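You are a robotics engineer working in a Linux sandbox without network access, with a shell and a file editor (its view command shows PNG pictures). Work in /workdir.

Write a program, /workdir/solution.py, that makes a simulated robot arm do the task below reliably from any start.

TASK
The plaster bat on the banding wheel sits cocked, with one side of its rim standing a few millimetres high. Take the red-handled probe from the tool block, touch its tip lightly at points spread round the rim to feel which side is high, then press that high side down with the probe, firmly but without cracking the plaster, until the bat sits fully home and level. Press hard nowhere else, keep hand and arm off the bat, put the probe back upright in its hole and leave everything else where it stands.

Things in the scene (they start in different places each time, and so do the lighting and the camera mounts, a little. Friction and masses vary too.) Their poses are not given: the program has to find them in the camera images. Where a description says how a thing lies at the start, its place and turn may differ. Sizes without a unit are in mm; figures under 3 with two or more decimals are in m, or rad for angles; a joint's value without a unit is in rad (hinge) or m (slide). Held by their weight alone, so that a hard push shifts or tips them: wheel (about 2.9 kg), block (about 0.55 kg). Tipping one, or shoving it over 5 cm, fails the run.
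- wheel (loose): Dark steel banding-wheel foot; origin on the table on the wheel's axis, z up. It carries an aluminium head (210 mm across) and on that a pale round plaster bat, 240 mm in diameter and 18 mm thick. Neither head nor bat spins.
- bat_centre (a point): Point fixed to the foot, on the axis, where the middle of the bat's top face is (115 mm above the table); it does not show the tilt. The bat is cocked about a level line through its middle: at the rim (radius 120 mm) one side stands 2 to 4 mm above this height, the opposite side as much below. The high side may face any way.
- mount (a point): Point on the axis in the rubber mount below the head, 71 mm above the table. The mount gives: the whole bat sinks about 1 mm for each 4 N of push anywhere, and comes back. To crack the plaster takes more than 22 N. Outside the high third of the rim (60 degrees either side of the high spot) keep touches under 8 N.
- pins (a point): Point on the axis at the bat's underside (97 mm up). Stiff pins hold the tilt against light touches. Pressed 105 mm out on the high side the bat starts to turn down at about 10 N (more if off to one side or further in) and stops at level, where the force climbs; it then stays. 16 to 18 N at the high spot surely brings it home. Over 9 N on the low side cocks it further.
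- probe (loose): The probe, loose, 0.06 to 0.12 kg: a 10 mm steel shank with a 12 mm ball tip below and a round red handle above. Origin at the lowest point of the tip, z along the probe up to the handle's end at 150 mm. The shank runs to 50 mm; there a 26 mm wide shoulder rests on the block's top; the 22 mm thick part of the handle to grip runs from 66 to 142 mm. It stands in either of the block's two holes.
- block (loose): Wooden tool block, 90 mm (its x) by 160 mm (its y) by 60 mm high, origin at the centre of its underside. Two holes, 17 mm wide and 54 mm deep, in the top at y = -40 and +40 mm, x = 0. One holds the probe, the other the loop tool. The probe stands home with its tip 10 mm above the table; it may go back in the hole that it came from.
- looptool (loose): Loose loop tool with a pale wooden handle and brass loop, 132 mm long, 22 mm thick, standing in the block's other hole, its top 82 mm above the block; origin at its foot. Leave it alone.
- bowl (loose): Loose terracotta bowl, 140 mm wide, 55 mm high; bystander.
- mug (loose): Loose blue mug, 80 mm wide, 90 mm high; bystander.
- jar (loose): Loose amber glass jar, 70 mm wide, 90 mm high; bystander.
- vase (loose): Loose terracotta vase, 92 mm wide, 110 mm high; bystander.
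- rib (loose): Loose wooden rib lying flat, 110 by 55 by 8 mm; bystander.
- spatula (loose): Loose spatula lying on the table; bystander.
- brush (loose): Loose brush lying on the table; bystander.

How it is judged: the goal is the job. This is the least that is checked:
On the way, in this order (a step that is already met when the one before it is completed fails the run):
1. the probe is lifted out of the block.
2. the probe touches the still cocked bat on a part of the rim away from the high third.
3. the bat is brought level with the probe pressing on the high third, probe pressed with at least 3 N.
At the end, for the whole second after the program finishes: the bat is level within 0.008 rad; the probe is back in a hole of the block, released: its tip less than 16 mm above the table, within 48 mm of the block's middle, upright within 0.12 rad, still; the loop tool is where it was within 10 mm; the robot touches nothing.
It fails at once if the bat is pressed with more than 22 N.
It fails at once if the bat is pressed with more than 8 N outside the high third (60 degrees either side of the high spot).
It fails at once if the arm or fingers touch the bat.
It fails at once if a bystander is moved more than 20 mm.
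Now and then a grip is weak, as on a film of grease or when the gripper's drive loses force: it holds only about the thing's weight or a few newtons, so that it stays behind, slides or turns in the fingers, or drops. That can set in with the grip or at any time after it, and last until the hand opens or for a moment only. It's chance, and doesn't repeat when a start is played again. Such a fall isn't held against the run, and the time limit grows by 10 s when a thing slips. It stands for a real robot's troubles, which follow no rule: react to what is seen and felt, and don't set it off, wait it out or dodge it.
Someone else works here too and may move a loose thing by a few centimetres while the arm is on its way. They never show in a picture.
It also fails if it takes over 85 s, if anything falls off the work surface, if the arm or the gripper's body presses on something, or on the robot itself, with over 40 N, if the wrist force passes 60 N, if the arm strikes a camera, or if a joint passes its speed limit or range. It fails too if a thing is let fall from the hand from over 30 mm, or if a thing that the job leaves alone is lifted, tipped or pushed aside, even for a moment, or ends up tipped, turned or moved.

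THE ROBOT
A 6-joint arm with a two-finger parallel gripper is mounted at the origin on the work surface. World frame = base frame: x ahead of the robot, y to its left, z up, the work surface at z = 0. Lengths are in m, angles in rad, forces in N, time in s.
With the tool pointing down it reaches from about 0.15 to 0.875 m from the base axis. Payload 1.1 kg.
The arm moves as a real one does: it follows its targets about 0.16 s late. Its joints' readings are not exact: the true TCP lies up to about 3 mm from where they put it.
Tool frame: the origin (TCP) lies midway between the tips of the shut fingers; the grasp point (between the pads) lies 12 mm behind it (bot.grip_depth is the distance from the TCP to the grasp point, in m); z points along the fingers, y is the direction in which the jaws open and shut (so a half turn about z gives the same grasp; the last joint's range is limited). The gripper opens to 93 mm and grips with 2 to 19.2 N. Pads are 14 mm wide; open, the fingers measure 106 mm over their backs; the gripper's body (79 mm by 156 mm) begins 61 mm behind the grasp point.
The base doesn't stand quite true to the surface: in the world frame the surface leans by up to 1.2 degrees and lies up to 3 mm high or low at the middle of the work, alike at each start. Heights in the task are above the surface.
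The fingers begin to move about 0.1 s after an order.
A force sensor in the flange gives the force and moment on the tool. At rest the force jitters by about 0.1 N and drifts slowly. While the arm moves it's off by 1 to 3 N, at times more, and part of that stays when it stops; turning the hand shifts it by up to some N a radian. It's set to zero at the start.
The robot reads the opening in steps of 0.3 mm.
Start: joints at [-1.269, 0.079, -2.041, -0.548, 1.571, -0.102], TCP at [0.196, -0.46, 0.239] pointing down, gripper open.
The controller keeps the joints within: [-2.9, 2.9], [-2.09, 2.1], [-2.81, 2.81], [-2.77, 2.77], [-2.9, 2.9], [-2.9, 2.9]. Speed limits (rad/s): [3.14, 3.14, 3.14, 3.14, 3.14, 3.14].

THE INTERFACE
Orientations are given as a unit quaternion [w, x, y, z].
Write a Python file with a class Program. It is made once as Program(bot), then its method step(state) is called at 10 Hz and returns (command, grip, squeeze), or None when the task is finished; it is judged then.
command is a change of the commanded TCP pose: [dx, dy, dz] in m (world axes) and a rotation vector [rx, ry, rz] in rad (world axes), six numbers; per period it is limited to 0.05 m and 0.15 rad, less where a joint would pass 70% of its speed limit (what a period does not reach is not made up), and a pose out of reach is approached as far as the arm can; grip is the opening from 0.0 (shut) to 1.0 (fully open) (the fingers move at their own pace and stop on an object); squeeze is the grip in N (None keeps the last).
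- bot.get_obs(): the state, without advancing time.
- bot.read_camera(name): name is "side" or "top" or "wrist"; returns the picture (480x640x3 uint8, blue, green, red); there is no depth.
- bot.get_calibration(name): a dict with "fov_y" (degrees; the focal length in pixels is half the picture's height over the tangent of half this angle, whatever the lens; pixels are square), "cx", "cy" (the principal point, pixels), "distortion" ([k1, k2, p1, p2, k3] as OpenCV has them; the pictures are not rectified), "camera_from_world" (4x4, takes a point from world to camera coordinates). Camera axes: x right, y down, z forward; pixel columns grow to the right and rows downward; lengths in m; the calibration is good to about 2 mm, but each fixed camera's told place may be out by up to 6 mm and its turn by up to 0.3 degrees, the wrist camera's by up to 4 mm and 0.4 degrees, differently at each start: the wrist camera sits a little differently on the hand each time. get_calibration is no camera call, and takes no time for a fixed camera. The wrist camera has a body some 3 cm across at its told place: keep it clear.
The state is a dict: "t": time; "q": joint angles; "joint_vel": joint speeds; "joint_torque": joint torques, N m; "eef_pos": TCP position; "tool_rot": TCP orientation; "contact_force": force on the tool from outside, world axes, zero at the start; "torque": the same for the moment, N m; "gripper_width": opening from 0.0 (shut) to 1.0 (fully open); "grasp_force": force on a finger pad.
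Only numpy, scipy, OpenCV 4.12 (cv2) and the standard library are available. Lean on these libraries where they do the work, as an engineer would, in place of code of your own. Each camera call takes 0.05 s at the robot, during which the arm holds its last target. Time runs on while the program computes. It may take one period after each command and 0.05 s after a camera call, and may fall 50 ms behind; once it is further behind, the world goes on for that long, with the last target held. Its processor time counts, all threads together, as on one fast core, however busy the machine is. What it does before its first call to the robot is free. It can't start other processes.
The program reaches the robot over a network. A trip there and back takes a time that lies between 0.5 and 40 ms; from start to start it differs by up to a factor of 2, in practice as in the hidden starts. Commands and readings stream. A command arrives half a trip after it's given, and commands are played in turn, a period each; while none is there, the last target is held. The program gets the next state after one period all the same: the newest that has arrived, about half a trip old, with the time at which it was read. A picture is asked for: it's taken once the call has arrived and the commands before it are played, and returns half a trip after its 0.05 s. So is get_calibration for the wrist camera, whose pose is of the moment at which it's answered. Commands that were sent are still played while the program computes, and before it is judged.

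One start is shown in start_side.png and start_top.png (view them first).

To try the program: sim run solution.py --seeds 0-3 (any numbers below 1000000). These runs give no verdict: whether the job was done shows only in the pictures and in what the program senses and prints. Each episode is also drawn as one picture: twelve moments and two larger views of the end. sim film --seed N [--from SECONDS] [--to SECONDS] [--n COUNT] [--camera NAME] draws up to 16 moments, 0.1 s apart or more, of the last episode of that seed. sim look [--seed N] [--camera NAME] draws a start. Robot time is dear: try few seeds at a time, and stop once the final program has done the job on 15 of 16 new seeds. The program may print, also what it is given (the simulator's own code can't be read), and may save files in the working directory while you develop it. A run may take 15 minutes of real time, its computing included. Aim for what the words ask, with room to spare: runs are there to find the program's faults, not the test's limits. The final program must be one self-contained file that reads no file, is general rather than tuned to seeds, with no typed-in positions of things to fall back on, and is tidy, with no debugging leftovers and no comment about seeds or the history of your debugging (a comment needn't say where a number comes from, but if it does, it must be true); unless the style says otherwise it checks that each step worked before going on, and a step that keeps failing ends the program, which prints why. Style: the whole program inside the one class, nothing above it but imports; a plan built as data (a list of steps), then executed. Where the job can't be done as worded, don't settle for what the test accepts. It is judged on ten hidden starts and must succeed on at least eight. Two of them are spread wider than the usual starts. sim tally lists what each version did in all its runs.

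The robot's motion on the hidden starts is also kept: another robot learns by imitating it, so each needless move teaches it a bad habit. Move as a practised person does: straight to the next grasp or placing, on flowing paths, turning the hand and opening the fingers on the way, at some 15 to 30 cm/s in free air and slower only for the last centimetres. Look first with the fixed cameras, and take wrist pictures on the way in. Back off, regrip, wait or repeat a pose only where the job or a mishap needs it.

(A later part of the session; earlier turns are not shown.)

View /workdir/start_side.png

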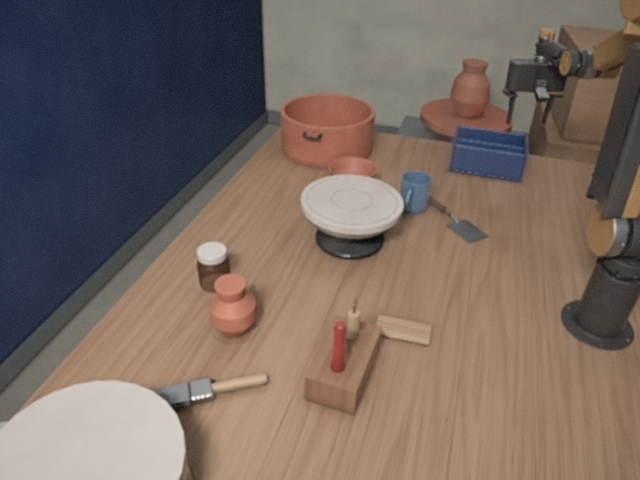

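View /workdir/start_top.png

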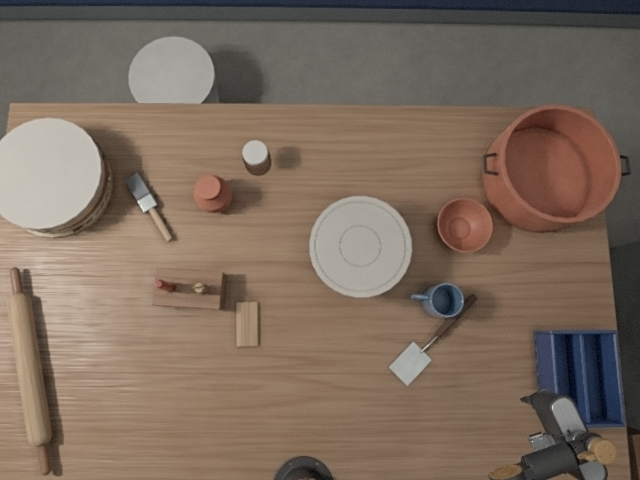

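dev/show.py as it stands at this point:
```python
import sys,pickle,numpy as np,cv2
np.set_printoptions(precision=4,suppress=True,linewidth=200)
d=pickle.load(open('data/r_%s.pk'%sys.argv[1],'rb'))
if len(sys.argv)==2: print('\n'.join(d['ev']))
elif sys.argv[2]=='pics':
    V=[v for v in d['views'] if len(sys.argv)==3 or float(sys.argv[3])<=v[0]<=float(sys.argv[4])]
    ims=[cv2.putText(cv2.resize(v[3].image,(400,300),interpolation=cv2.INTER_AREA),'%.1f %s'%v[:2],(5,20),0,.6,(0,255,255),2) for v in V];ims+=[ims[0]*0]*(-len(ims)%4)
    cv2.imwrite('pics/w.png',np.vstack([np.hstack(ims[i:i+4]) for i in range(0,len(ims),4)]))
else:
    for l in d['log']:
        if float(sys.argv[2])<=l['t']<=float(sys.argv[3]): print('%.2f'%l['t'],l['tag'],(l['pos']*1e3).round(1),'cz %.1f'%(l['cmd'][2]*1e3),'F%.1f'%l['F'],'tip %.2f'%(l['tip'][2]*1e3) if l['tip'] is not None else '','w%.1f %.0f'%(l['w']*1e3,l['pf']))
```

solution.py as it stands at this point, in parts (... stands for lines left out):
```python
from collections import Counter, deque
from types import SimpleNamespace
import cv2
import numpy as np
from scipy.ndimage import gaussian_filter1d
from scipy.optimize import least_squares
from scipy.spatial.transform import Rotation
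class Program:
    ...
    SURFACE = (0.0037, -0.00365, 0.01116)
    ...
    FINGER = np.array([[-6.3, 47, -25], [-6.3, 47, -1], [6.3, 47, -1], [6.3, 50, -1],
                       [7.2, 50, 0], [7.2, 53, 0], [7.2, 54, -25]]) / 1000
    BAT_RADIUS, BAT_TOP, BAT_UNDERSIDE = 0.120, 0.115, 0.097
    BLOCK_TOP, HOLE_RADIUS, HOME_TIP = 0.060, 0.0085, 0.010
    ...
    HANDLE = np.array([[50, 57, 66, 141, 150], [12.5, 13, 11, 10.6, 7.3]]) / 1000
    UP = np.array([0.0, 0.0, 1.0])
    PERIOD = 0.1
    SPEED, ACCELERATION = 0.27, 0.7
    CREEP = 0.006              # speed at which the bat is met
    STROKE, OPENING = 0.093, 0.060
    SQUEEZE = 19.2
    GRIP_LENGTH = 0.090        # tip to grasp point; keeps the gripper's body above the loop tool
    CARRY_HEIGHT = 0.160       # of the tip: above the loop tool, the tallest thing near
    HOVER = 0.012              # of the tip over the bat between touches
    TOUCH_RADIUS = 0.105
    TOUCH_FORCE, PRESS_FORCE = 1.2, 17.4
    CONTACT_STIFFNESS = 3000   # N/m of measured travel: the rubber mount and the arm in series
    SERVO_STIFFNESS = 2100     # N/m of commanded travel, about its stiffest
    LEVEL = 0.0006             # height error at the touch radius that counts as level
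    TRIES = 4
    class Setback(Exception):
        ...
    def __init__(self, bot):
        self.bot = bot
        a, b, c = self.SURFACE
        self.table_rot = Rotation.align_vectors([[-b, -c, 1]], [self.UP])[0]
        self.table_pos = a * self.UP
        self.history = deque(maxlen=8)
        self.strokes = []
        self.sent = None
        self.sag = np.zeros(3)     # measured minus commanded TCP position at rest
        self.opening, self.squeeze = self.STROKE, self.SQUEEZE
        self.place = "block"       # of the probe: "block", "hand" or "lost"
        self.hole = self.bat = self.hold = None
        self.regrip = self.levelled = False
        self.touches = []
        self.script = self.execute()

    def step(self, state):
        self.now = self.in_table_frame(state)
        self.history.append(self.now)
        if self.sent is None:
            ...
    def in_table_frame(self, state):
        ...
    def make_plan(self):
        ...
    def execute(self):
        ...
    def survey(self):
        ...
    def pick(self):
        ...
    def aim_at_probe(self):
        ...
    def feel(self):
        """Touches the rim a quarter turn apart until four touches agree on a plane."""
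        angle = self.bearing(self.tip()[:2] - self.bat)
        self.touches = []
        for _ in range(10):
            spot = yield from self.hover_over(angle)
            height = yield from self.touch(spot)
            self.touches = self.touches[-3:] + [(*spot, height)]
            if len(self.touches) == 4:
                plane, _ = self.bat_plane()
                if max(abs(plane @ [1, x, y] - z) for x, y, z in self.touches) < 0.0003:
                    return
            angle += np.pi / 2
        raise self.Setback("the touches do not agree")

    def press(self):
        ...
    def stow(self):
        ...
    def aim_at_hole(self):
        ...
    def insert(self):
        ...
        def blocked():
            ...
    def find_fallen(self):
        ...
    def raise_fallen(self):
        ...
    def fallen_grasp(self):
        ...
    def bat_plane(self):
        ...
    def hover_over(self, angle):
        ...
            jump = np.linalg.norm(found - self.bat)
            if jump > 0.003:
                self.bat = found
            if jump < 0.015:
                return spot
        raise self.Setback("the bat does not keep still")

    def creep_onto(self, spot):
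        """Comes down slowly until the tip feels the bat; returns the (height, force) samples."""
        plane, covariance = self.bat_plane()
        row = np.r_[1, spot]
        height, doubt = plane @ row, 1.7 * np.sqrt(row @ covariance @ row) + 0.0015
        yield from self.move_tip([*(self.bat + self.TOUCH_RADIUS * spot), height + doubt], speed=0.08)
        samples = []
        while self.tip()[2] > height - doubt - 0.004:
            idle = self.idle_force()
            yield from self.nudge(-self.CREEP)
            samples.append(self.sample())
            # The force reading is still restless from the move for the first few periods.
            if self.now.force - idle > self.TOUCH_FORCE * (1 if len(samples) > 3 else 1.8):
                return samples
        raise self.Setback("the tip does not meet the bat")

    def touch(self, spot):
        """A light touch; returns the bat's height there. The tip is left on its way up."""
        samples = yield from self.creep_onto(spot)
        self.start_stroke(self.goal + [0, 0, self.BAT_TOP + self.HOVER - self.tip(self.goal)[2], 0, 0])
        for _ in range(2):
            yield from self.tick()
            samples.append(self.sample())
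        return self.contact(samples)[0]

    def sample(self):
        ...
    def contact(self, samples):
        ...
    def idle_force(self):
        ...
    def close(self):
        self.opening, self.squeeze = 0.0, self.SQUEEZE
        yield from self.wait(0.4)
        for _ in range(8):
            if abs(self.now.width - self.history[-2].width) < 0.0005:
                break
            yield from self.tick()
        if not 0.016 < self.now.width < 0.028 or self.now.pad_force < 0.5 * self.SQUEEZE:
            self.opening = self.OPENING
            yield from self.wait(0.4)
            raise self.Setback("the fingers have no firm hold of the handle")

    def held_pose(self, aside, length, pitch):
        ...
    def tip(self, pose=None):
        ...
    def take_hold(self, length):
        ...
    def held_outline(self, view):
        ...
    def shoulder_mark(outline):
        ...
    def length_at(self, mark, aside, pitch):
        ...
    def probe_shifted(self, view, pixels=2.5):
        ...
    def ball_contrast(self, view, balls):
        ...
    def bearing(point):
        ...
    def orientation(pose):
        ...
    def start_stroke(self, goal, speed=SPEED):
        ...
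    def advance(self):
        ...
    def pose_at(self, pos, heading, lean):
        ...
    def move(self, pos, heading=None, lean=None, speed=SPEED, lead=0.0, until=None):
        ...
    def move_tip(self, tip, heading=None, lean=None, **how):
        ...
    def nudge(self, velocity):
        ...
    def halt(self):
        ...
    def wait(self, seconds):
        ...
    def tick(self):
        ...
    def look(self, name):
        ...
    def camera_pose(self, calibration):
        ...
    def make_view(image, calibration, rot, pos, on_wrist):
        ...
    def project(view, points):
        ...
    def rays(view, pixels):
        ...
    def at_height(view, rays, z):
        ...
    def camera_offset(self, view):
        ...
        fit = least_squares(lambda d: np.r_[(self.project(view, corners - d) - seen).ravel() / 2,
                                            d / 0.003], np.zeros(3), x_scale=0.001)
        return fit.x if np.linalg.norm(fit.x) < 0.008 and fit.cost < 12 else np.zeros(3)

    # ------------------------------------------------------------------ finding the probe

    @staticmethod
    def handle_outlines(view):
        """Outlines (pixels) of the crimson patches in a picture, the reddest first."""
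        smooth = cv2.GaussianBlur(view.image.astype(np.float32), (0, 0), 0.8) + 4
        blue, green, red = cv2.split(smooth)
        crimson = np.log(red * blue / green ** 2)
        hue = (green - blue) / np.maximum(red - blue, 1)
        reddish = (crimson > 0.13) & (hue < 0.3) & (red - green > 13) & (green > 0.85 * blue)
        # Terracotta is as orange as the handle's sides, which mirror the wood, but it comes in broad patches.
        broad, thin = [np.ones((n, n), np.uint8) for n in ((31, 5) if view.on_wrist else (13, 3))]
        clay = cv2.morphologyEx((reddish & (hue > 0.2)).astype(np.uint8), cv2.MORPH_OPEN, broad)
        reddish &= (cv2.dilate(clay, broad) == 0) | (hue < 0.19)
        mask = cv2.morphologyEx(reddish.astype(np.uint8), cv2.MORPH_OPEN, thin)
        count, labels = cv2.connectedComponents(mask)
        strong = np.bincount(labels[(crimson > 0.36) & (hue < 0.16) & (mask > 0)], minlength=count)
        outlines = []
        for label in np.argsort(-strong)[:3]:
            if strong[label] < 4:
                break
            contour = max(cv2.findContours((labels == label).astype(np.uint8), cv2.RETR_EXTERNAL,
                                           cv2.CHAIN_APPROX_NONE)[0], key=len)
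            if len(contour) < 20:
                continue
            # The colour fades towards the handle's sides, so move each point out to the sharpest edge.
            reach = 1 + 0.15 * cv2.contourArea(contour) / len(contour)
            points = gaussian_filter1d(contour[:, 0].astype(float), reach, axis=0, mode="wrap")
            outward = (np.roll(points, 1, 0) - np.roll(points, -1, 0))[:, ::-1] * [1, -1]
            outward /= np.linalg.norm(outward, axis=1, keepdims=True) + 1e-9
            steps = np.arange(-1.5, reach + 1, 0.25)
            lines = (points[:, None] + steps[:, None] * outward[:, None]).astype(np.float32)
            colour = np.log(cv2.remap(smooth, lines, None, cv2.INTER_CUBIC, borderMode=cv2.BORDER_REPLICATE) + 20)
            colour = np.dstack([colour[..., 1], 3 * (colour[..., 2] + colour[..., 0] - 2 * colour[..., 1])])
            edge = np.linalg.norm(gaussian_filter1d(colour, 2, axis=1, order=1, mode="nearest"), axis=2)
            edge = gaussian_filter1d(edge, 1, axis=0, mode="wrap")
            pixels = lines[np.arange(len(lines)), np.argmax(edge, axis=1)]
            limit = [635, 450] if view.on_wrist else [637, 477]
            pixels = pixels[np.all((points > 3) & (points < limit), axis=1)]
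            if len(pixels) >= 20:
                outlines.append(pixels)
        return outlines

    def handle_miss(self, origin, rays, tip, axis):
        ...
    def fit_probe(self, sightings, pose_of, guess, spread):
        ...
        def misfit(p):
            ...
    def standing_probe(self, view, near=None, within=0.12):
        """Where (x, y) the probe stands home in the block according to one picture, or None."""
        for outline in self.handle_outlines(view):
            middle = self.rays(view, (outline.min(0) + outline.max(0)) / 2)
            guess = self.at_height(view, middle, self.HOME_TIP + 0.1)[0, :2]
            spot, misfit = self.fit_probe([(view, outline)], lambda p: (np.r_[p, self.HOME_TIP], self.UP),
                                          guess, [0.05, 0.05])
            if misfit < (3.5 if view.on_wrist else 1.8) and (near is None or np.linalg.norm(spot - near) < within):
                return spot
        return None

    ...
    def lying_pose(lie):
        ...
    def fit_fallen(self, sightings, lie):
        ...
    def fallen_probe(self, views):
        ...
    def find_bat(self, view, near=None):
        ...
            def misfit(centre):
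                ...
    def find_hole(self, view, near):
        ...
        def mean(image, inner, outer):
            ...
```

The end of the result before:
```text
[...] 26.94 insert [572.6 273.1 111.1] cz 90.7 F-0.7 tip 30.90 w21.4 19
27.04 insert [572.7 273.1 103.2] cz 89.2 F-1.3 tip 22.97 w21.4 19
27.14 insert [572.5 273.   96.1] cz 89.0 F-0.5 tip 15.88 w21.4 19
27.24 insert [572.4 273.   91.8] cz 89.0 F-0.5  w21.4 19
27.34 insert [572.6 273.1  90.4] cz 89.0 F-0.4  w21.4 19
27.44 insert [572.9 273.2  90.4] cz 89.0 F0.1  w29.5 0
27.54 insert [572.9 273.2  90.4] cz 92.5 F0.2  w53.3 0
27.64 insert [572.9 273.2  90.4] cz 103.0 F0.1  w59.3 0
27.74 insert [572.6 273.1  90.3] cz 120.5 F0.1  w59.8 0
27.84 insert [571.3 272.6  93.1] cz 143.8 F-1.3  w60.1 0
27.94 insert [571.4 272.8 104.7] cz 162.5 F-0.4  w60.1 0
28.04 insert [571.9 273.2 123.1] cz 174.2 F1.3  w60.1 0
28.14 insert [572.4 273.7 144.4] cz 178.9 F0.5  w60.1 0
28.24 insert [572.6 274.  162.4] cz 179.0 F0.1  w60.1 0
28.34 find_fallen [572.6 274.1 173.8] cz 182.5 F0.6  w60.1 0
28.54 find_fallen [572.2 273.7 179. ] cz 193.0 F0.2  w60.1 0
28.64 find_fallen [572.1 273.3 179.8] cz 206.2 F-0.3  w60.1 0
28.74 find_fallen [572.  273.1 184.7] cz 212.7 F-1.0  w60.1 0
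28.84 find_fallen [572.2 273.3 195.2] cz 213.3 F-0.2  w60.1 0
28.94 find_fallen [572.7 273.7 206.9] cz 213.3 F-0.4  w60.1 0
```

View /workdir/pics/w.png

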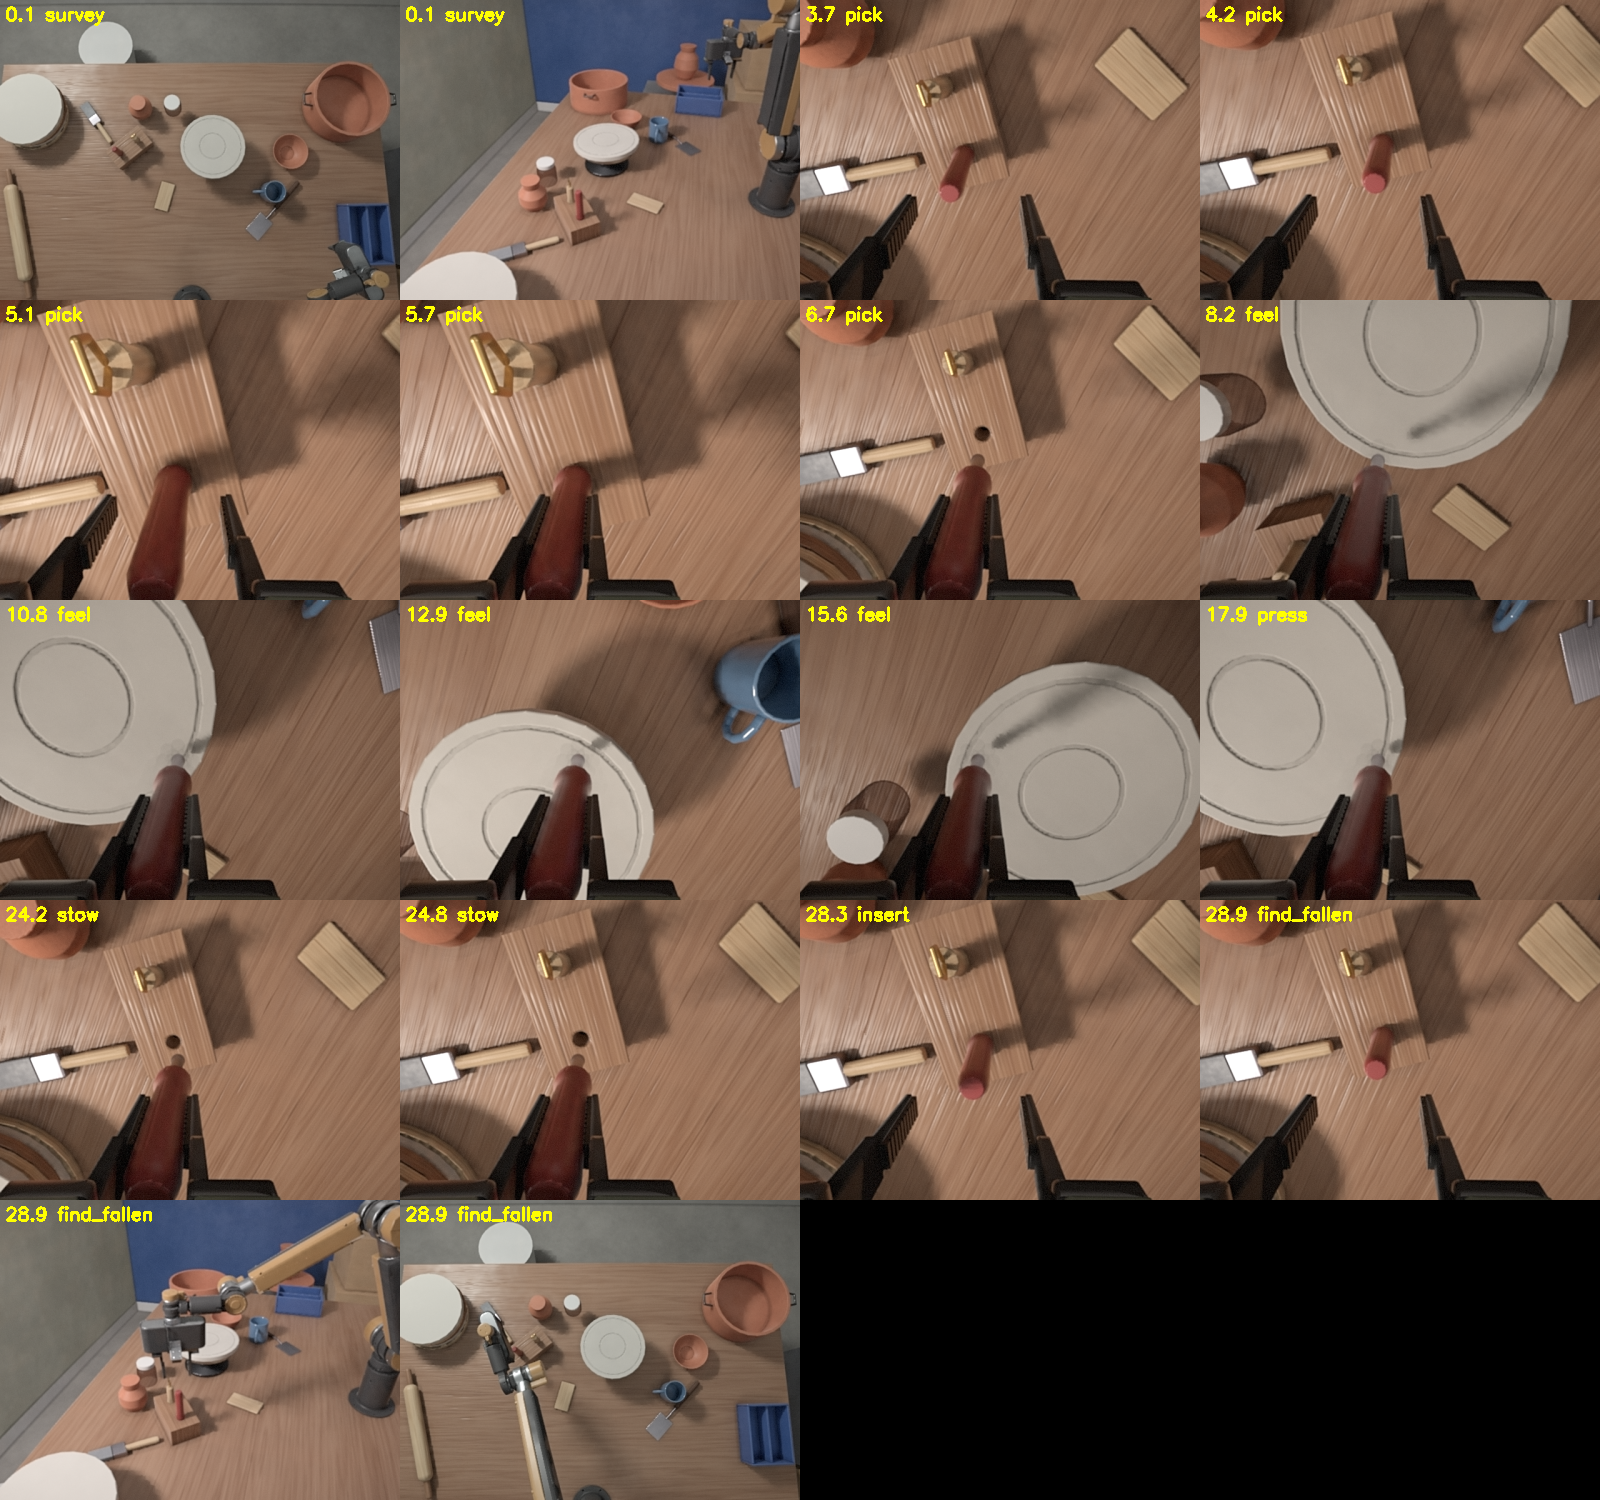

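```bash
cd /workdir; python3 dev/show.py 229969 | grep shoulder_mark; python3 dev/show.py 229969 9.8 10.8;python3 dev/show.py 229969 13 14.2;python3 dev/show.py 229969 26 33;python3 dev/show.py 229969 45 50; cat > dev/t5.py <<'E'
import sys;sys.path.insert(0,'.')
import pickle,numpy as np,cv2,time
from types import SimpleNamespace as N
from solution import Program
P=Program(N(grip_depth=.0115));ims=[]
for a in sys.argv[1:]:
    id,t0=a.split(':');d=pickle.load(open('data/r_%s.pk'%id,'rb'))
    v=min(d['views'],key=lambda v:abs(v[0]-float(t0)))[3];im=cv2.resize(v.image,None,fx=1.5,fy=1.5)
    for k,o in enumerate(P.handle_outlines(v)):
        for q in ((o+.5)*1.5).astype(int): cv2.circle(im,q,0,(0,255,255*(k>0)))
    print(P.standing_probe(v));ims.append(im)
ims+=[ims[0]*0]*(len(ims)%2)
cv2.imwrite('pics/w.png',np.vstack([np.hstack(ims[i:i+2]) for i in range(0,len(ims),2)]))
E
python3 dev/t5.py 020951:28.3 229969:8.6 229969:27.2 229969:30.5
```

View /workdir/pics/w.png

```text
5.82 shoulder_mark [275.5424 269.529 ] 
6.79 shoulder_mark [274.6306 270.2539] 
8.68 shoulder_mark [274.1838 270.4157] 
11.36 shoulder_mark [276.2251 270.7872] 
14.74 shoulder_mark [275.3491 271.2661] 
17.52 shoulder_mark [275.4388 271.3549] 
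20.01 shoulder_mark [274.985 271.7  ] 
22.49 shoulder_mark [274.4637 271.5169] 
25.27 shoulder_mark [274.171  271.0176] 
27.26 shoulder_mark [274.8129 272.8257] 
30.54 shoulder_mark [273.9648 274.4119] 
33.62 shoulder_mark [272.8829 275.0052] 
37.01 shoulder_mark [273.3618 275.0916] 
39.49 shoulder_mark [273.2754 274.9183] 
41.98 shoulder_mark [273.5483 275.8781] 
44.46 shoulder_mark [272.8201 275.6529] 
52.64 shoulder_mark [274.1143 275.7133] 
53.22 shoulder_mark [273.0058 275.6192] 
9.86 feel [561.   65.9 195.8] cz 193.1 F-0.5 tip 116.63 w21.4 12
9.96 feel [561.   65.9 195.2] cz 192.5 F-0.6 tip 115.99 w21.4 12
10.06 feel [561.   65.9 194.6] cz 191.9 F-0.5 tip 115.44 w21.4 12
10.16 feel [561.2  65.9 194.3] cz 191.3 F0.4 tip 115.08 w21.4 12
10.26 feel [561.3  65.9 193.9] cz 194.8 F1.2 tip 114.72 w21.4 12
10.36 feel [561.4  65.9 193.4] cz 203.0 F1.0 tip 114.18 w21.4 12
10.46 feel [561.   65.9 193.1] cz 205.5 F1.5 tip 113.88 w21.4 12
10.56 feel [559.6  65.9 195. ] cz 205.5 F-2.2 tip 115.78 w21.4 12
10.66 feel [559.9  65.5 201.4] cz 205.5 F-0.9 tip 122.16 w21.4 12
10.76 feel [559.7  60.5 205.6] cz 205.5 F-1.1 tip 126.43 w21.4 12
13.04 feel [526.2 -78.5 192.6] cz 189.9 F-0.5 tip 113.36 w21.4 12
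13.14 feel [526.2 -78.5 191.9] cz 189.3 F-0.4 tip 112.74 w21.4 12
13.24 feel [526.2 -78.5 191.4] cz 188.7 F-0.4 tip 112.15 w21.4 12
13.34 feel [526.2 -78.5 190.8] cz 188.1 F-0.1 tip 111.55 w21.4 12
13.44 feel [526.3 -78.5 190.2] cz 187.5 F0.3 tip 111.04 w21.4 12
13.54 feel [526.4 -78.6 189.9] cz 186.9 F0.6 tip 110.70 w21.4 12
13.64 feel [526.6 -78.7 189.6] cz 190.4 F1.6 tip 110.37 w21.4 12
13.74 feel [526.5 -78.7 188.9] cz 199.9 F1.4 tip 109.69 w21.4 12
13.84 feel [526.2 -78.6 188.6] cz 205.3 F1.4 tip 109.38 w21.4 12
13.94 feel [524.6 -78.2 190.9] cz 205.5 F-1.8 tip 111.72 w21.4 12
14.04 feel [526.8 -78.6 199.3] cz 205.5 F-0.5 tip 120.09 w21.4 12
14.14 feel [532.9 -80.1 205.9] cz 205.5 F-0.6 tip 126.72 w21.4 12
26.06 press [707.1  28.3 195.5] cz 192.5 F-0.8 tip 116.30 w21.4 12
26.16 press [707.1  28.3 194.8] cz 191.9 F-0.2 tip 115.55 w21.4 12
26.26 press [707.1  28.4 194.1] cz 191.3 F-0.7 tip 114.89 w21.4 12
26.36 press [707.   28.4 193.4] cz 190.7 F-1.0 tip 114.22 w21.4 12
26.46 press [707.1  28.3 193.1] cz 190.1 F-0.2 tip 113.85 w21.4 12
26.56 press [707.3  28.3 192.7] cz 189.5 F0.6 tip 113.53 w21.4 12
26.66 press [707.4  28.3 192.4] cz 188.9 F1.1 tip 113.22 w21.4 12
26.76 feel [707.3  28.3 191.7] cz 192.4 F1.1 tip 112.48 w21.4 12
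26.86 feel [707.2  28.3 190.8] cz 201.4 F1.5 tip 111.61 w21.4 12
26.96 feel [707.   28.4 190.6] cz 205.5 F1.5 tip 111.38 w21.4 12
27.06 feel [705.6  28.5 192. ] cz 205.5 F-1.1 tip 112.80 w21.4 12
27.16 feel [706.2  28.5 199.2] cz 205.5 F-0.6 tip 120.02 w21.4 12
27.26 feel [706.9  28.5 204.6] cz 202.0 F-0.3 tip 125.38 w21.4 12
27.44 feel [707.1  28.6 205.9] cz 198.5 F-0.8 tip 126.72 w21.4 12
27.54 feel [707.4  28.6 206.1] cz 197.9 F-0.6 tip 126.93 w21.4 12
27.64 feel [708.2  28.5 205. ] cz 197.3 F-0.6 tip 125.83 w21.4 12
27.74 feel [707.6  28.4 201.3] cz 196.7 F-1.0 tip 122.11 w21.4 12
27.84 feel [707.5  28.1 199.5] cz 196.1 F-0.4 tip 120.29 w21.4 12
27.94 feel [707.5  27.9 198.7] cz 195.5 F-0.5 tip 119.45 w21.4 12
28.04 feel [707.5  27.7 197.9] cz 194.9 F-0.8 tip 118.69 w21.4 12
28.14 feel [707.5  27.7 197.2] cz 194.3 F-0.9 tip 117.98 w21.4 12
28.24 feel [707.4  27.7 196.5] cz 193.7 F-1.0 tip 117.26 w21.4 12
28.34 feel [707.4  27.7 195.8] cz 193.1 F-0.7 tip 116.64 w21.4 12
28.44 feel [707.4  27.7 195.2] cz 192.5 F-0.8 tip 116.00 w21.4 12
28.54 feel [707.4  27.6 194.6] cz 191.9 F-0.6 tip 115.38 w21.4 12
28.64 feel [707.4  27.6 194. ] cz 191.3 F-0.2 tip 114.79 w21.4 12
28.74 feel [707.4  27.6 193.4] cz 190.7 F-0.6 tip 114.18 w21.4 12
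28.84 feel [707.4  27.6 192.8] cz 190.1 F-0.7 tip 113.58 w21.4 12
28.94 feel [707.4  27.6 192.2] cz 189.5 F-0.3 tip 112.97 w21.4 12
29.04 feel [707.4  27.6 191.6] cz 188.9 F-0.4 tip 112.37 w21.4 12
29.14 feel [707.4  27.6 191.1] cz 188.3 F-0.2 tip 111.86 w21.4 12
29.24 feel [707.6  27.6 190.8] cz 187.7 F0.1 tip 111.58 w21.4 12
29.34 feel [707.7  27.6 190.5] cz 187.1 F0.8 tip 111.26 w21.4 12
29.44 feel [707.8  27.5 190. ] cz 190.6 F1.4 tip 110.79 w21.4 12
29.54 feel [707.6  27.5 189.2] cz 200.1 F1.0 tip 109.96 w21.4 12
29.64 feel [707.4  27.6 188.9] cz 205.3 F1.0 tip 109.71 w21.4 12
29.74 feel [705.9  27.6 190.4] cz 205.5 F-1.6 tip 111.15 w21.4 12
29.84 feel [705.3  27.7 198. ] cz 205.5 F-0.2 tip 118.81 w21.4 12
29.94 feel [701.4  28.4 204.8] cz 205.5 F-0.3 tip 125.60 w21.4 12
30.04 feel [689.9  31.4 205.8] cz 205.5 F-0.1 tip 126.63 w21.4 12
30.14 feel [672.1  36.5 205.8] cz 205.5 F-0.9 tip 126.62 w21.4 12
30.24 feel [649.3  43.  206.2] cz 205.5 F-0.6 tip 126.99 w21.4 12
30.34 feel [624.5  50.2 206.7] cz 205.5 F-1.7 tip 127.46 w21.4 12
30.44 feel [601.5  56.8 207.1] cz 205.5 F-1.4 tip 127.90 w21.4 12
30.54 feel [583.6  62.  207.4] cz 202.1 F-1.1 tip 135.88 w21.4 12
30.73 feel [567.4  66.6 207.4] cz 195.0 F-0.7 tip 135.88 w21.4 12
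30.82 feel [565.6  67.4 206. ] cz 193.2 F-0.6 tip 134.49 w21.4 12
30.93 feel [564.8  68.7 202.8] cz 192.6 F-0.1 tip 131.28 w21.4 12
31.02 feel [563.6  69.8 197.3] cz 192.0 F-1.2 tip 125.79 w21.4 12
31.12 feel [563.3  70.4 194.7] cz 191.4 F-0.9 tip 123.16 w21.4 12
31.23 feel [563.4  70.5 193.8] cz 190.8 F-0.8 tip 122.32 w21.4 12
31.32 feel [563.4  70.5 193.2] cz 190.2 F-0.7 tip 121.70 w21.4 12
31.43 feel [563.4  70.6 192.5] cz 189.6 F-0.7 tip 121.02 w21.4 12
31.52 feel [563.4  70.6 191.8] cz 189.0 F-0.7 tip 120.32 w21.4 12
31.62 feel [563.3  70.6 191.2] cz 188.4 F-0.6 tip 119.68 w21.4 12
31.73 feel [563.3  70.6 190.5] cz 187.8 F-0.9 tip 119.05 w21.4 12
31.82 feel [563.3  70.6 189.9] cz 187.2 F-0.6 tip 118.45 w21.4 12
31.93 feel [563.3  70.6 189.3] cz 186.6 F-0.7 tip 117.84 w21.4 12
32.02 feel [563.3  70.6 188.7] cz 186.0 F-0.4 tip 117.24 w21.4 12
32.12 feel [563.3  70.6 188.1] cz 185.4 F-0.8 tip 116.63 w21.4 12
32.23 feel [563.3  70.6 187.5] cz 184.8 F-0.8 tip 116.00 w21.4 12
32.33 feel [563.3  70.6 186.9] cz 184.2 F-1.0 tip 115.43 w21.4 12
32.42 feel [563.5  70.6 186.5] cz 183.6 F-0.2 tip 115.04 w21.4 12
32.52 feel [563.6  70.6 186.2] cz 187.1 F0.4 tip 114.70 w21.4 12
32.62 feel [563.7  70.6 185.7] cz 195.3 F1.2 tip 114.24 w21.4 12
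32.73 feel [563.4  70.6 185.5] cz 197.8 F1.2 tip 113.95 w21.4 12
32.83 feel [561.8  70.6 187.3] cz 197.8 F-1.2 tip 115.81 w21.4 12
32.92 feel [562.2  70.3 193.7] cz 197.8 F-1.2 tip 122.23 w21.4 12
45.04 press [706.   31.2 189.5] cz 186.2 F-0.9 tip 117.99 w21.4 19
45.14 press [706.1  31.1 188.8] cz 185.6 F-0.9 tip 117.33 w21.4 19
45.24 press [706.   31.  188.1] cz 185.0 F-0.8 tip 116.62 w21.4 19
45.34 press [706.   31.  187.4] cz 184.4 F-0.9 tip 115.87 w21.4 19
45.44 press [706.   31.  186.8] cz 183.8 F0.0 tip 115.34 w21.4 19
45.54 press [706.1  31.  186.5] cz 183.2 F0.9 tip 115.03 w21.4 19
45.64 press [706.2  30.9 186.1] cz 182.3 F1.8 tip 114.66 w21.4 19
45.74 press [706.3  30.9 185.8] cz 181.4 F2.9 tip 114.30 w21.4 19
45.84 press [706.5  30.9 185.3] cz 180.5 F4.2 tip 113.84 w21.4 19
45.94 press [706.6  30.9 184.8] cz 179.6 F6.3 tip 113.29 w21.4 19
46.04 press [706.7  30.8 184.3] cz 178.7 F6.9 tip 112.79 w21.4 19
46.14 press [707.   30.9 184. ] cz 177.8 F7.5 tip 112.49 w21.4 19
46.24 press [707.1  30.8 183.5] cz 177.0 F8.6 tip 112.00 w21.4 19
46.34 press [707.4  30.8 183. ] cz 176.2 F8.9 tip 111.54 w21.4 19
46.44 press [707.5  30.8 182.3] cz 175.3 F8.6 tip 110.82 w21.4 19
46.54 press [707.6  30.8 181.6] cz 174.5 F8.8 tip 110.11 w21.4 19
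46.64 press [707.6  30.8 180.9] cz 173.6 F8.7 tip 109.37 w21.4 19
46.74 press [707.7  30.8 180.1] cz 173.2 F9.9 tip 108.65 w21.4 19
46.84 press [707.9  30.8 179.7] cz 172.8 F10.8 tip 108.19 w21.4 19
46.94 press [708.   30.8 179.3] cz 172.3 F11.7 tip 107.85 w21.4 19
47.04 press [708.2  30.8 179.2] cz 171.7 F11.7 tip 107.74 w21.4 19
47.14 press [708.4  30.8 179.1] cz 171.4 F12.6 tip 107.62 w21.4 19
47.24 press [708.4  30.8 178.8] cz 171.1 F12.8 tip 107.32 w21.4 19
47.34 press [708.5  30.7 178.5] cz 170.9 F13.3 tip 107.08 w21.4 19
47.44 press [708.7  30.8 178.5] cz 170.4 F13.2 tip 107.05 w21.4 19
47.54 press [708.8  30.7 178.5] cz 170.2 F13.6 tip 106.99 w21.4 19
47.64 press [708.9  30.7 178.3] cz 170.1 F14.1 tip 106.81 w21.4 19
47.74 press [708.9  30.7 178.1] cz 170.0 F14.6 tip 106.59 w21.4 19
47.84 press [708.9  30.7 178. ] cz 169.7 F14.6 tip 106.49 w21.4 19
47.94 press [709.   30.7 177.9] cz 169.6 F15.0 tip 106.43 w21.4 19
48.04 press [709.   30.8 177.8] cz 169.5 F15.2 tip 106.36 w21.4 19
48.14 press [709.   30.7 177.7] cz 169.4 F15.3 tip 106.26 w21.4 19
48.24 press [709.   30.7 177.7] cz 169.2 F15.3 tip 106.20 w21.4 19
48.34 press [709.2  30.7 177.7] cz 168.9 F14.8 tip 106.28 w21.4 19
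48.44 press [709.3  30.7 177.7] cz 168.9 F15.1 tip 106.26 w21.4 19
48.54 press [709.4  30.7 177.6] cz 168.9 F15.3 tip 106.18 w21.4 19
48.64 press [709.4  30.7 177.5] cz 168.9 F15.7 tip 106.06 w21.4 19
48.74 press [709.4  30.7 177.5] cz 168.7 F15.6 tip 106.08 w21.4 19
48.84 press [709.4  30.7 177.5] cz 168.6 F15.7 tip 106.04 w21.4 19
48.94 press [709.4  30.7 177.5] cz 169.8 F15.7 tip 106.03 w21.4 19
49.04 press [709.4  30.7 177.4] cz 171.0 F16.3 tip 105.95 w21.4 19
49.14 press [709.4  30.7 177.4] cz 172.2 F16.1 tip 105.94 w21.4 19
49.24 press [709.3  30.7 177.3] cz 173.4 F16.3 tip 105.85 w21.4 19
49.34 press [709.1  30.8 177.5] cz 174.6 F15.4 tip 106.03 w21.4 19
49.44 press [709.   30.8 178.1] cz 175.8 F14.6 tip 106.62 w21.4 19
49.54 press [708.7  30.9 178.6] cz 177.0 F12.2 tip 107.12 w21.4 19
49.64 press [708.5  31.  179.1] cz 178.2 F10.9 tip 107.67 w21.4 19
49.74 press [708.3  31.  179.7] cz 179.4 F9.4 tip 108.20 w21.4 19
49.84 press [708.1  31.1 180.2] cz 180.6 F7.9 tip 108.75 w21.4 19
49.94 press [707.9  31.1 180.7] cz 181.8 F6.5 tip 109.23 w21.4 19
None
None
None
None
```

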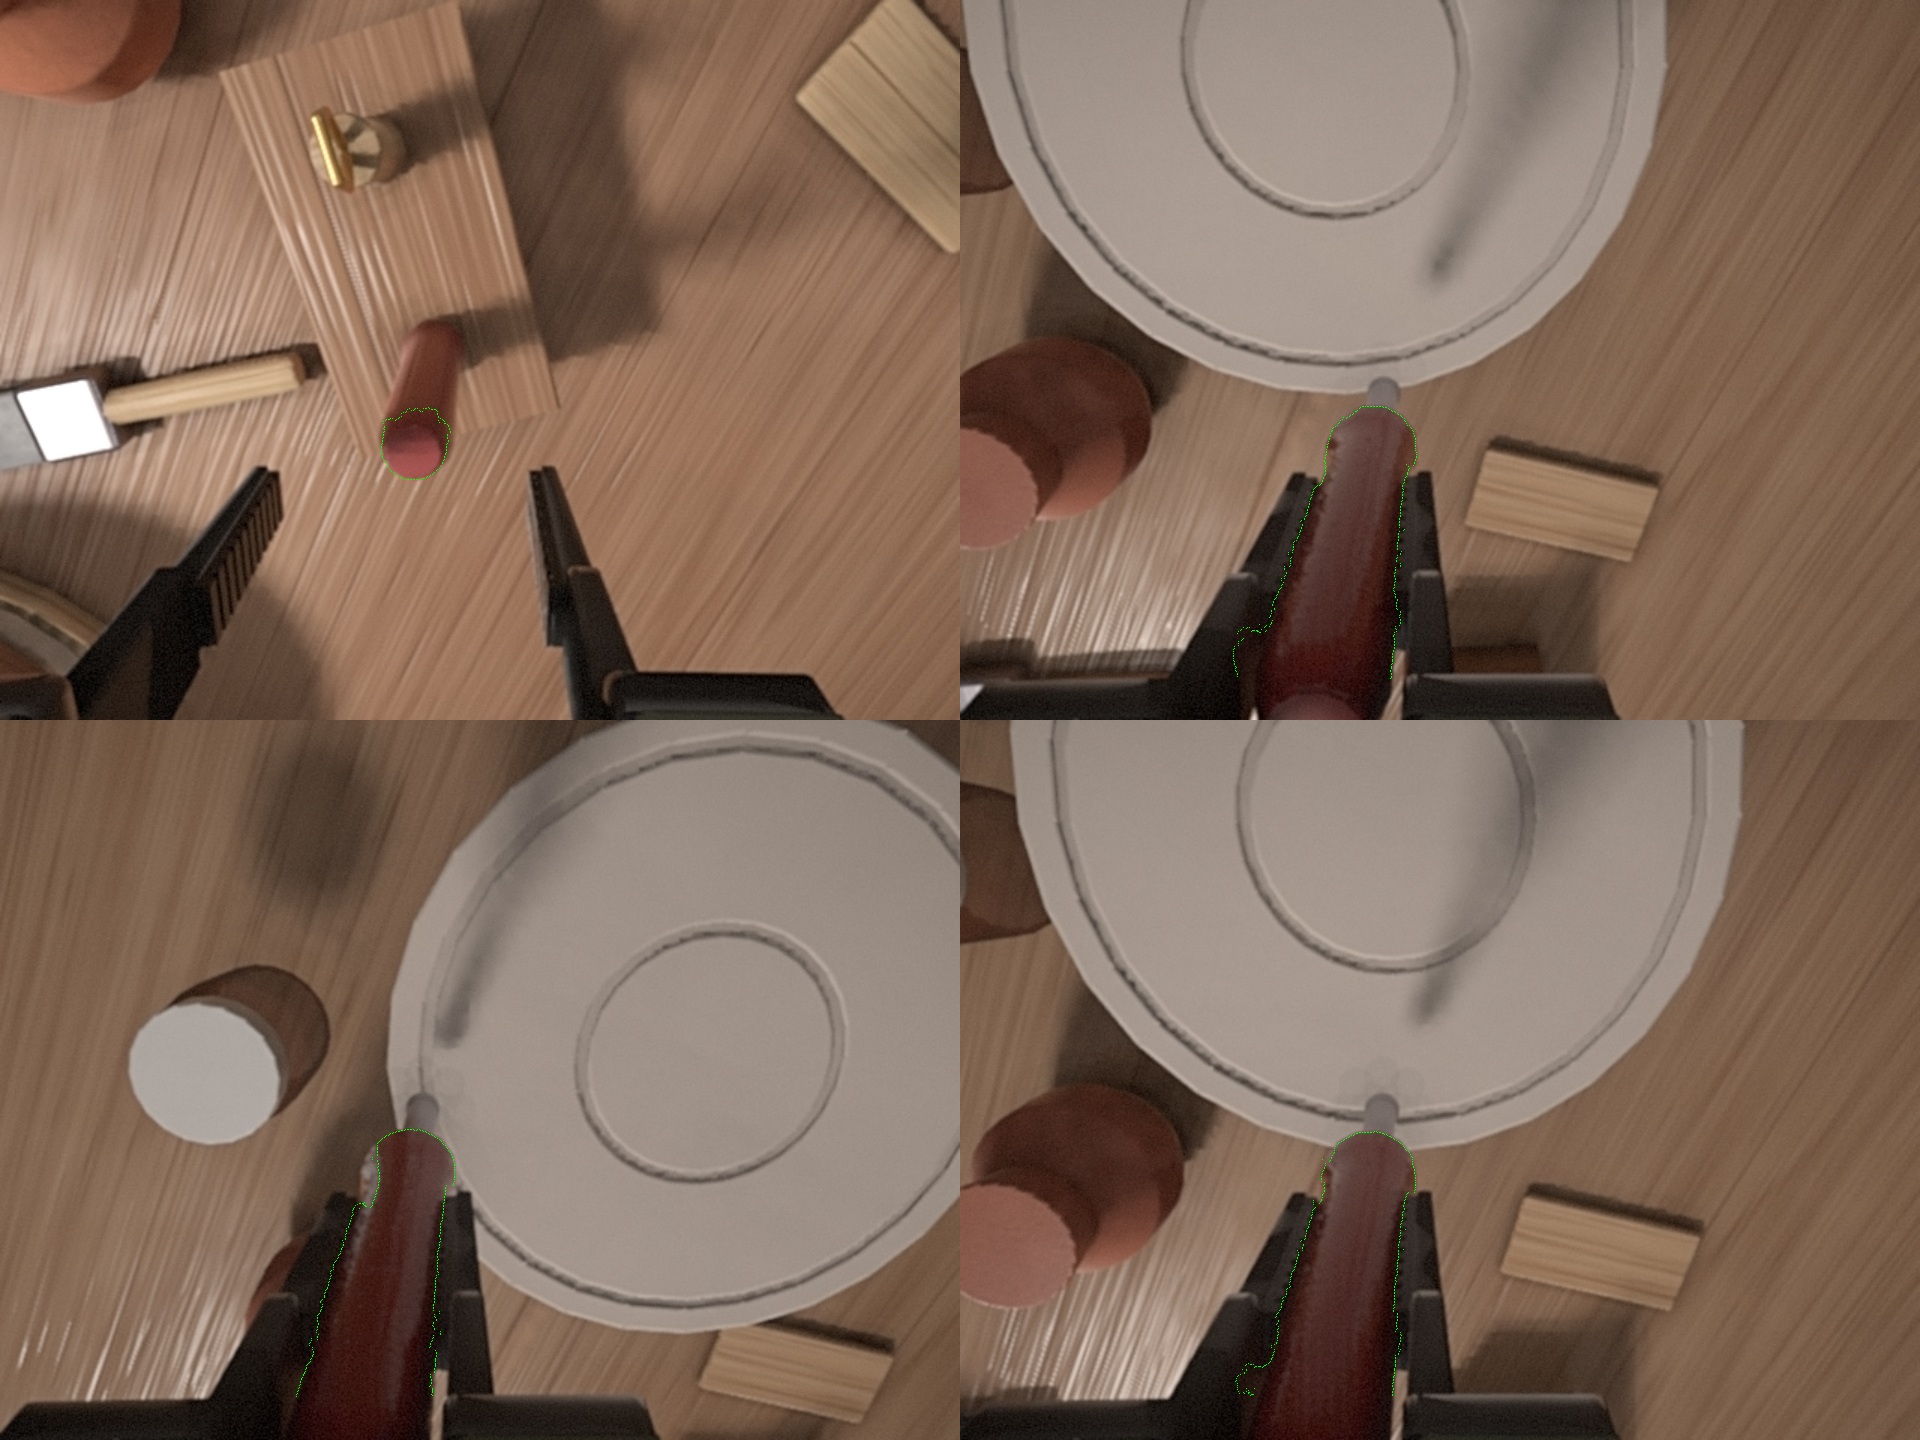

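```bash
cd /workdir; python3 - <<'E'
s=open('solution.py').read()
s=s.replace('''    def handle_outlines(view):
        """Outlines (pixels) of the crimson patches in a picture, the reddest first."""''','''    def handle_outlines(view, drop_clay=True):
        """Outlines (pixels) of the crimson patches in a picture, the reddest first."""''')
s=s.replace('''        clay = cv2.morphologyEx((reddish & (hue > 0.2)).astype(np.uint8), cv2.MORPH_OPEN, broad)
        reddish &= (cv2.dilate(clay, broad) == 0) | (hue < 0.19)
''','''        if drop_clay:
            clay = cv2.morphologyEx((reddish & (hue > 0.2)).astype(np.uint8), cv2.MORPH_OPEN, broad)
            reddish &= (cv2.dilate(clay, broad) == 0) | (hue < 0.19)
''')
s=s.replace('''        for outline in self.handle_outlines(view):
            middle =''','''        for outline in (o for drop_clay in (False, True) for o in self.handle_outlines(view, drop_clay)[:2]):
            middle =''')
s=s.replace('''            height = yield from self.touch(spot)
            self.touches = self.touches[-3:] + [(*spot, height)]
''','''            height, slide = yield from self.touch(spot)
            self.touches = self.touches[-3:] + [(*spot, height)]
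            if slide > 0.0006:
                self.hold.length -= slide
                self.note_slip()
''')
s=s.replace('''                self.touches = []
                self.slips += 1
                self.regrip = (self.slips > 1 or abs(self.hold.pitch) > 0.05
                               or self.hold.length > self.GRIP_LENGTH + 0.008)
                if self.regrip:
                    raise self.Setback("the probe slips in the fingers")
''','''                self.note_slip()
''')
s=s.replace('''    def creep_onto(''','''    def note_slip(self):
        """A slip spoils the touches so far; a second one, or a large one, calls for a fresh grip."""
        self.touches = []
        self.slips += 1
        self.regrip = self.slips > 1 or abs(self.hold.pitch) > 0.05 or self.hold.length > self.GRIP_LENGTH + 0.008
        if self.regrip:
            raise self.Setback("the probe slips in the fingers")

    def creep_onto(''')
s=s.replace('''"""A light touch; returns the bat's height there. The tip is left on its way up."""''','''"""A light touch, which leaves the tip on its way up.

        Returns the bat's height and how far the probe gave way in the fingers."""''')
s=s.replace('''        return self.contact(samples)[0]
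''','''        height, idle = self.contact(samples)
        unloaded = [z + max(force - idle, 0) / self.CONTACT_STIFFNESS for z, force in samples[-4:]]
        return height, min(unloaded[:2]) - unloaded[-1]
''')
s=s.replace("self.now.pad_force < 0.5 * self.SQUEEZE","self.now.pad_force < 0.75 * self.SQUEEZE")
open('solution.py','w').write(s)
E
cat > dev/t6.py <<'E'
import sys;sys.path.insert(0,'.')
import pickle,numpy as np
from types import SimpleNamespace as N
from solution import Program
P=Program(N(grip_depth=.0115))
for id in sys.argv[1:]:
    d=pickle.load(open('data/r_%s.pk'%id,'rb'));L=d['log'];out=[]
    for e in d['ev']:
        if ' contact ' in e:
            i=np.argmin([abs(l['t']-float(e.split()[0])) for l in L])
            if L[i-1]['tag']!='feel': continue
            S=[(l['tip'][2],l['F']) for l in L[i-9:i+1]];h,idle=P.contact(S);u=[z+max(f-idle,0)/3000 for z,f in S[-4:]]
            out.append('%.2f/%.1fN'%((min(u[:2])-u[-1])*1e3,max(f for z,f in S)-idle))
    pf=[(round(l['t'],1),round(l['pf'])) for a,l in zip(L,L[1:]) if abs(l['pf']-a['pf'])>1]
    print(id,*out,pf,'cpu max %.2f'%max(l['cpu'] for l in L[3:]))
E
python3 dev/t6.py 255112 147088 229969 020951; python3 dev/t5.py 020951:28.3 020951:4.2
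```

```text
255112 0.07/4.1N 0.30/3.2N 0.07/2.7N 0.00/2.9N [(5.8, 19), (29.4, 0)] cpu max 0.17
147088 0.14/3.3N -0.01/3.1N 0.12/3.0N -0.15/3.3N [(5.7, 19), (29.6, 0)] cpu max 0.12
229969 0.76/1.6N 1.06/1.6N 0.79/1.9N 0.58/2.1N 0.09/2.4N 0.32/2.0N 1.18/1.3N 0.51/1.9N 0.92/1.9N -0.02/2.8N 0.54/1.8N 0.01/3.4N [(5.7, 19), (5.8, 17), (6.0, 12), (41.1, 19), (55.8, 0)] cpu max 0.14
020951 0.05/2.6N -0.08/3.5N -0.03/3.0N -0.13/3.0N [(5.6, 19), (27.4, 0)] cpu max 0.12
[0.5728122  0.27325522]
[0.57370844 0.27377621]
```

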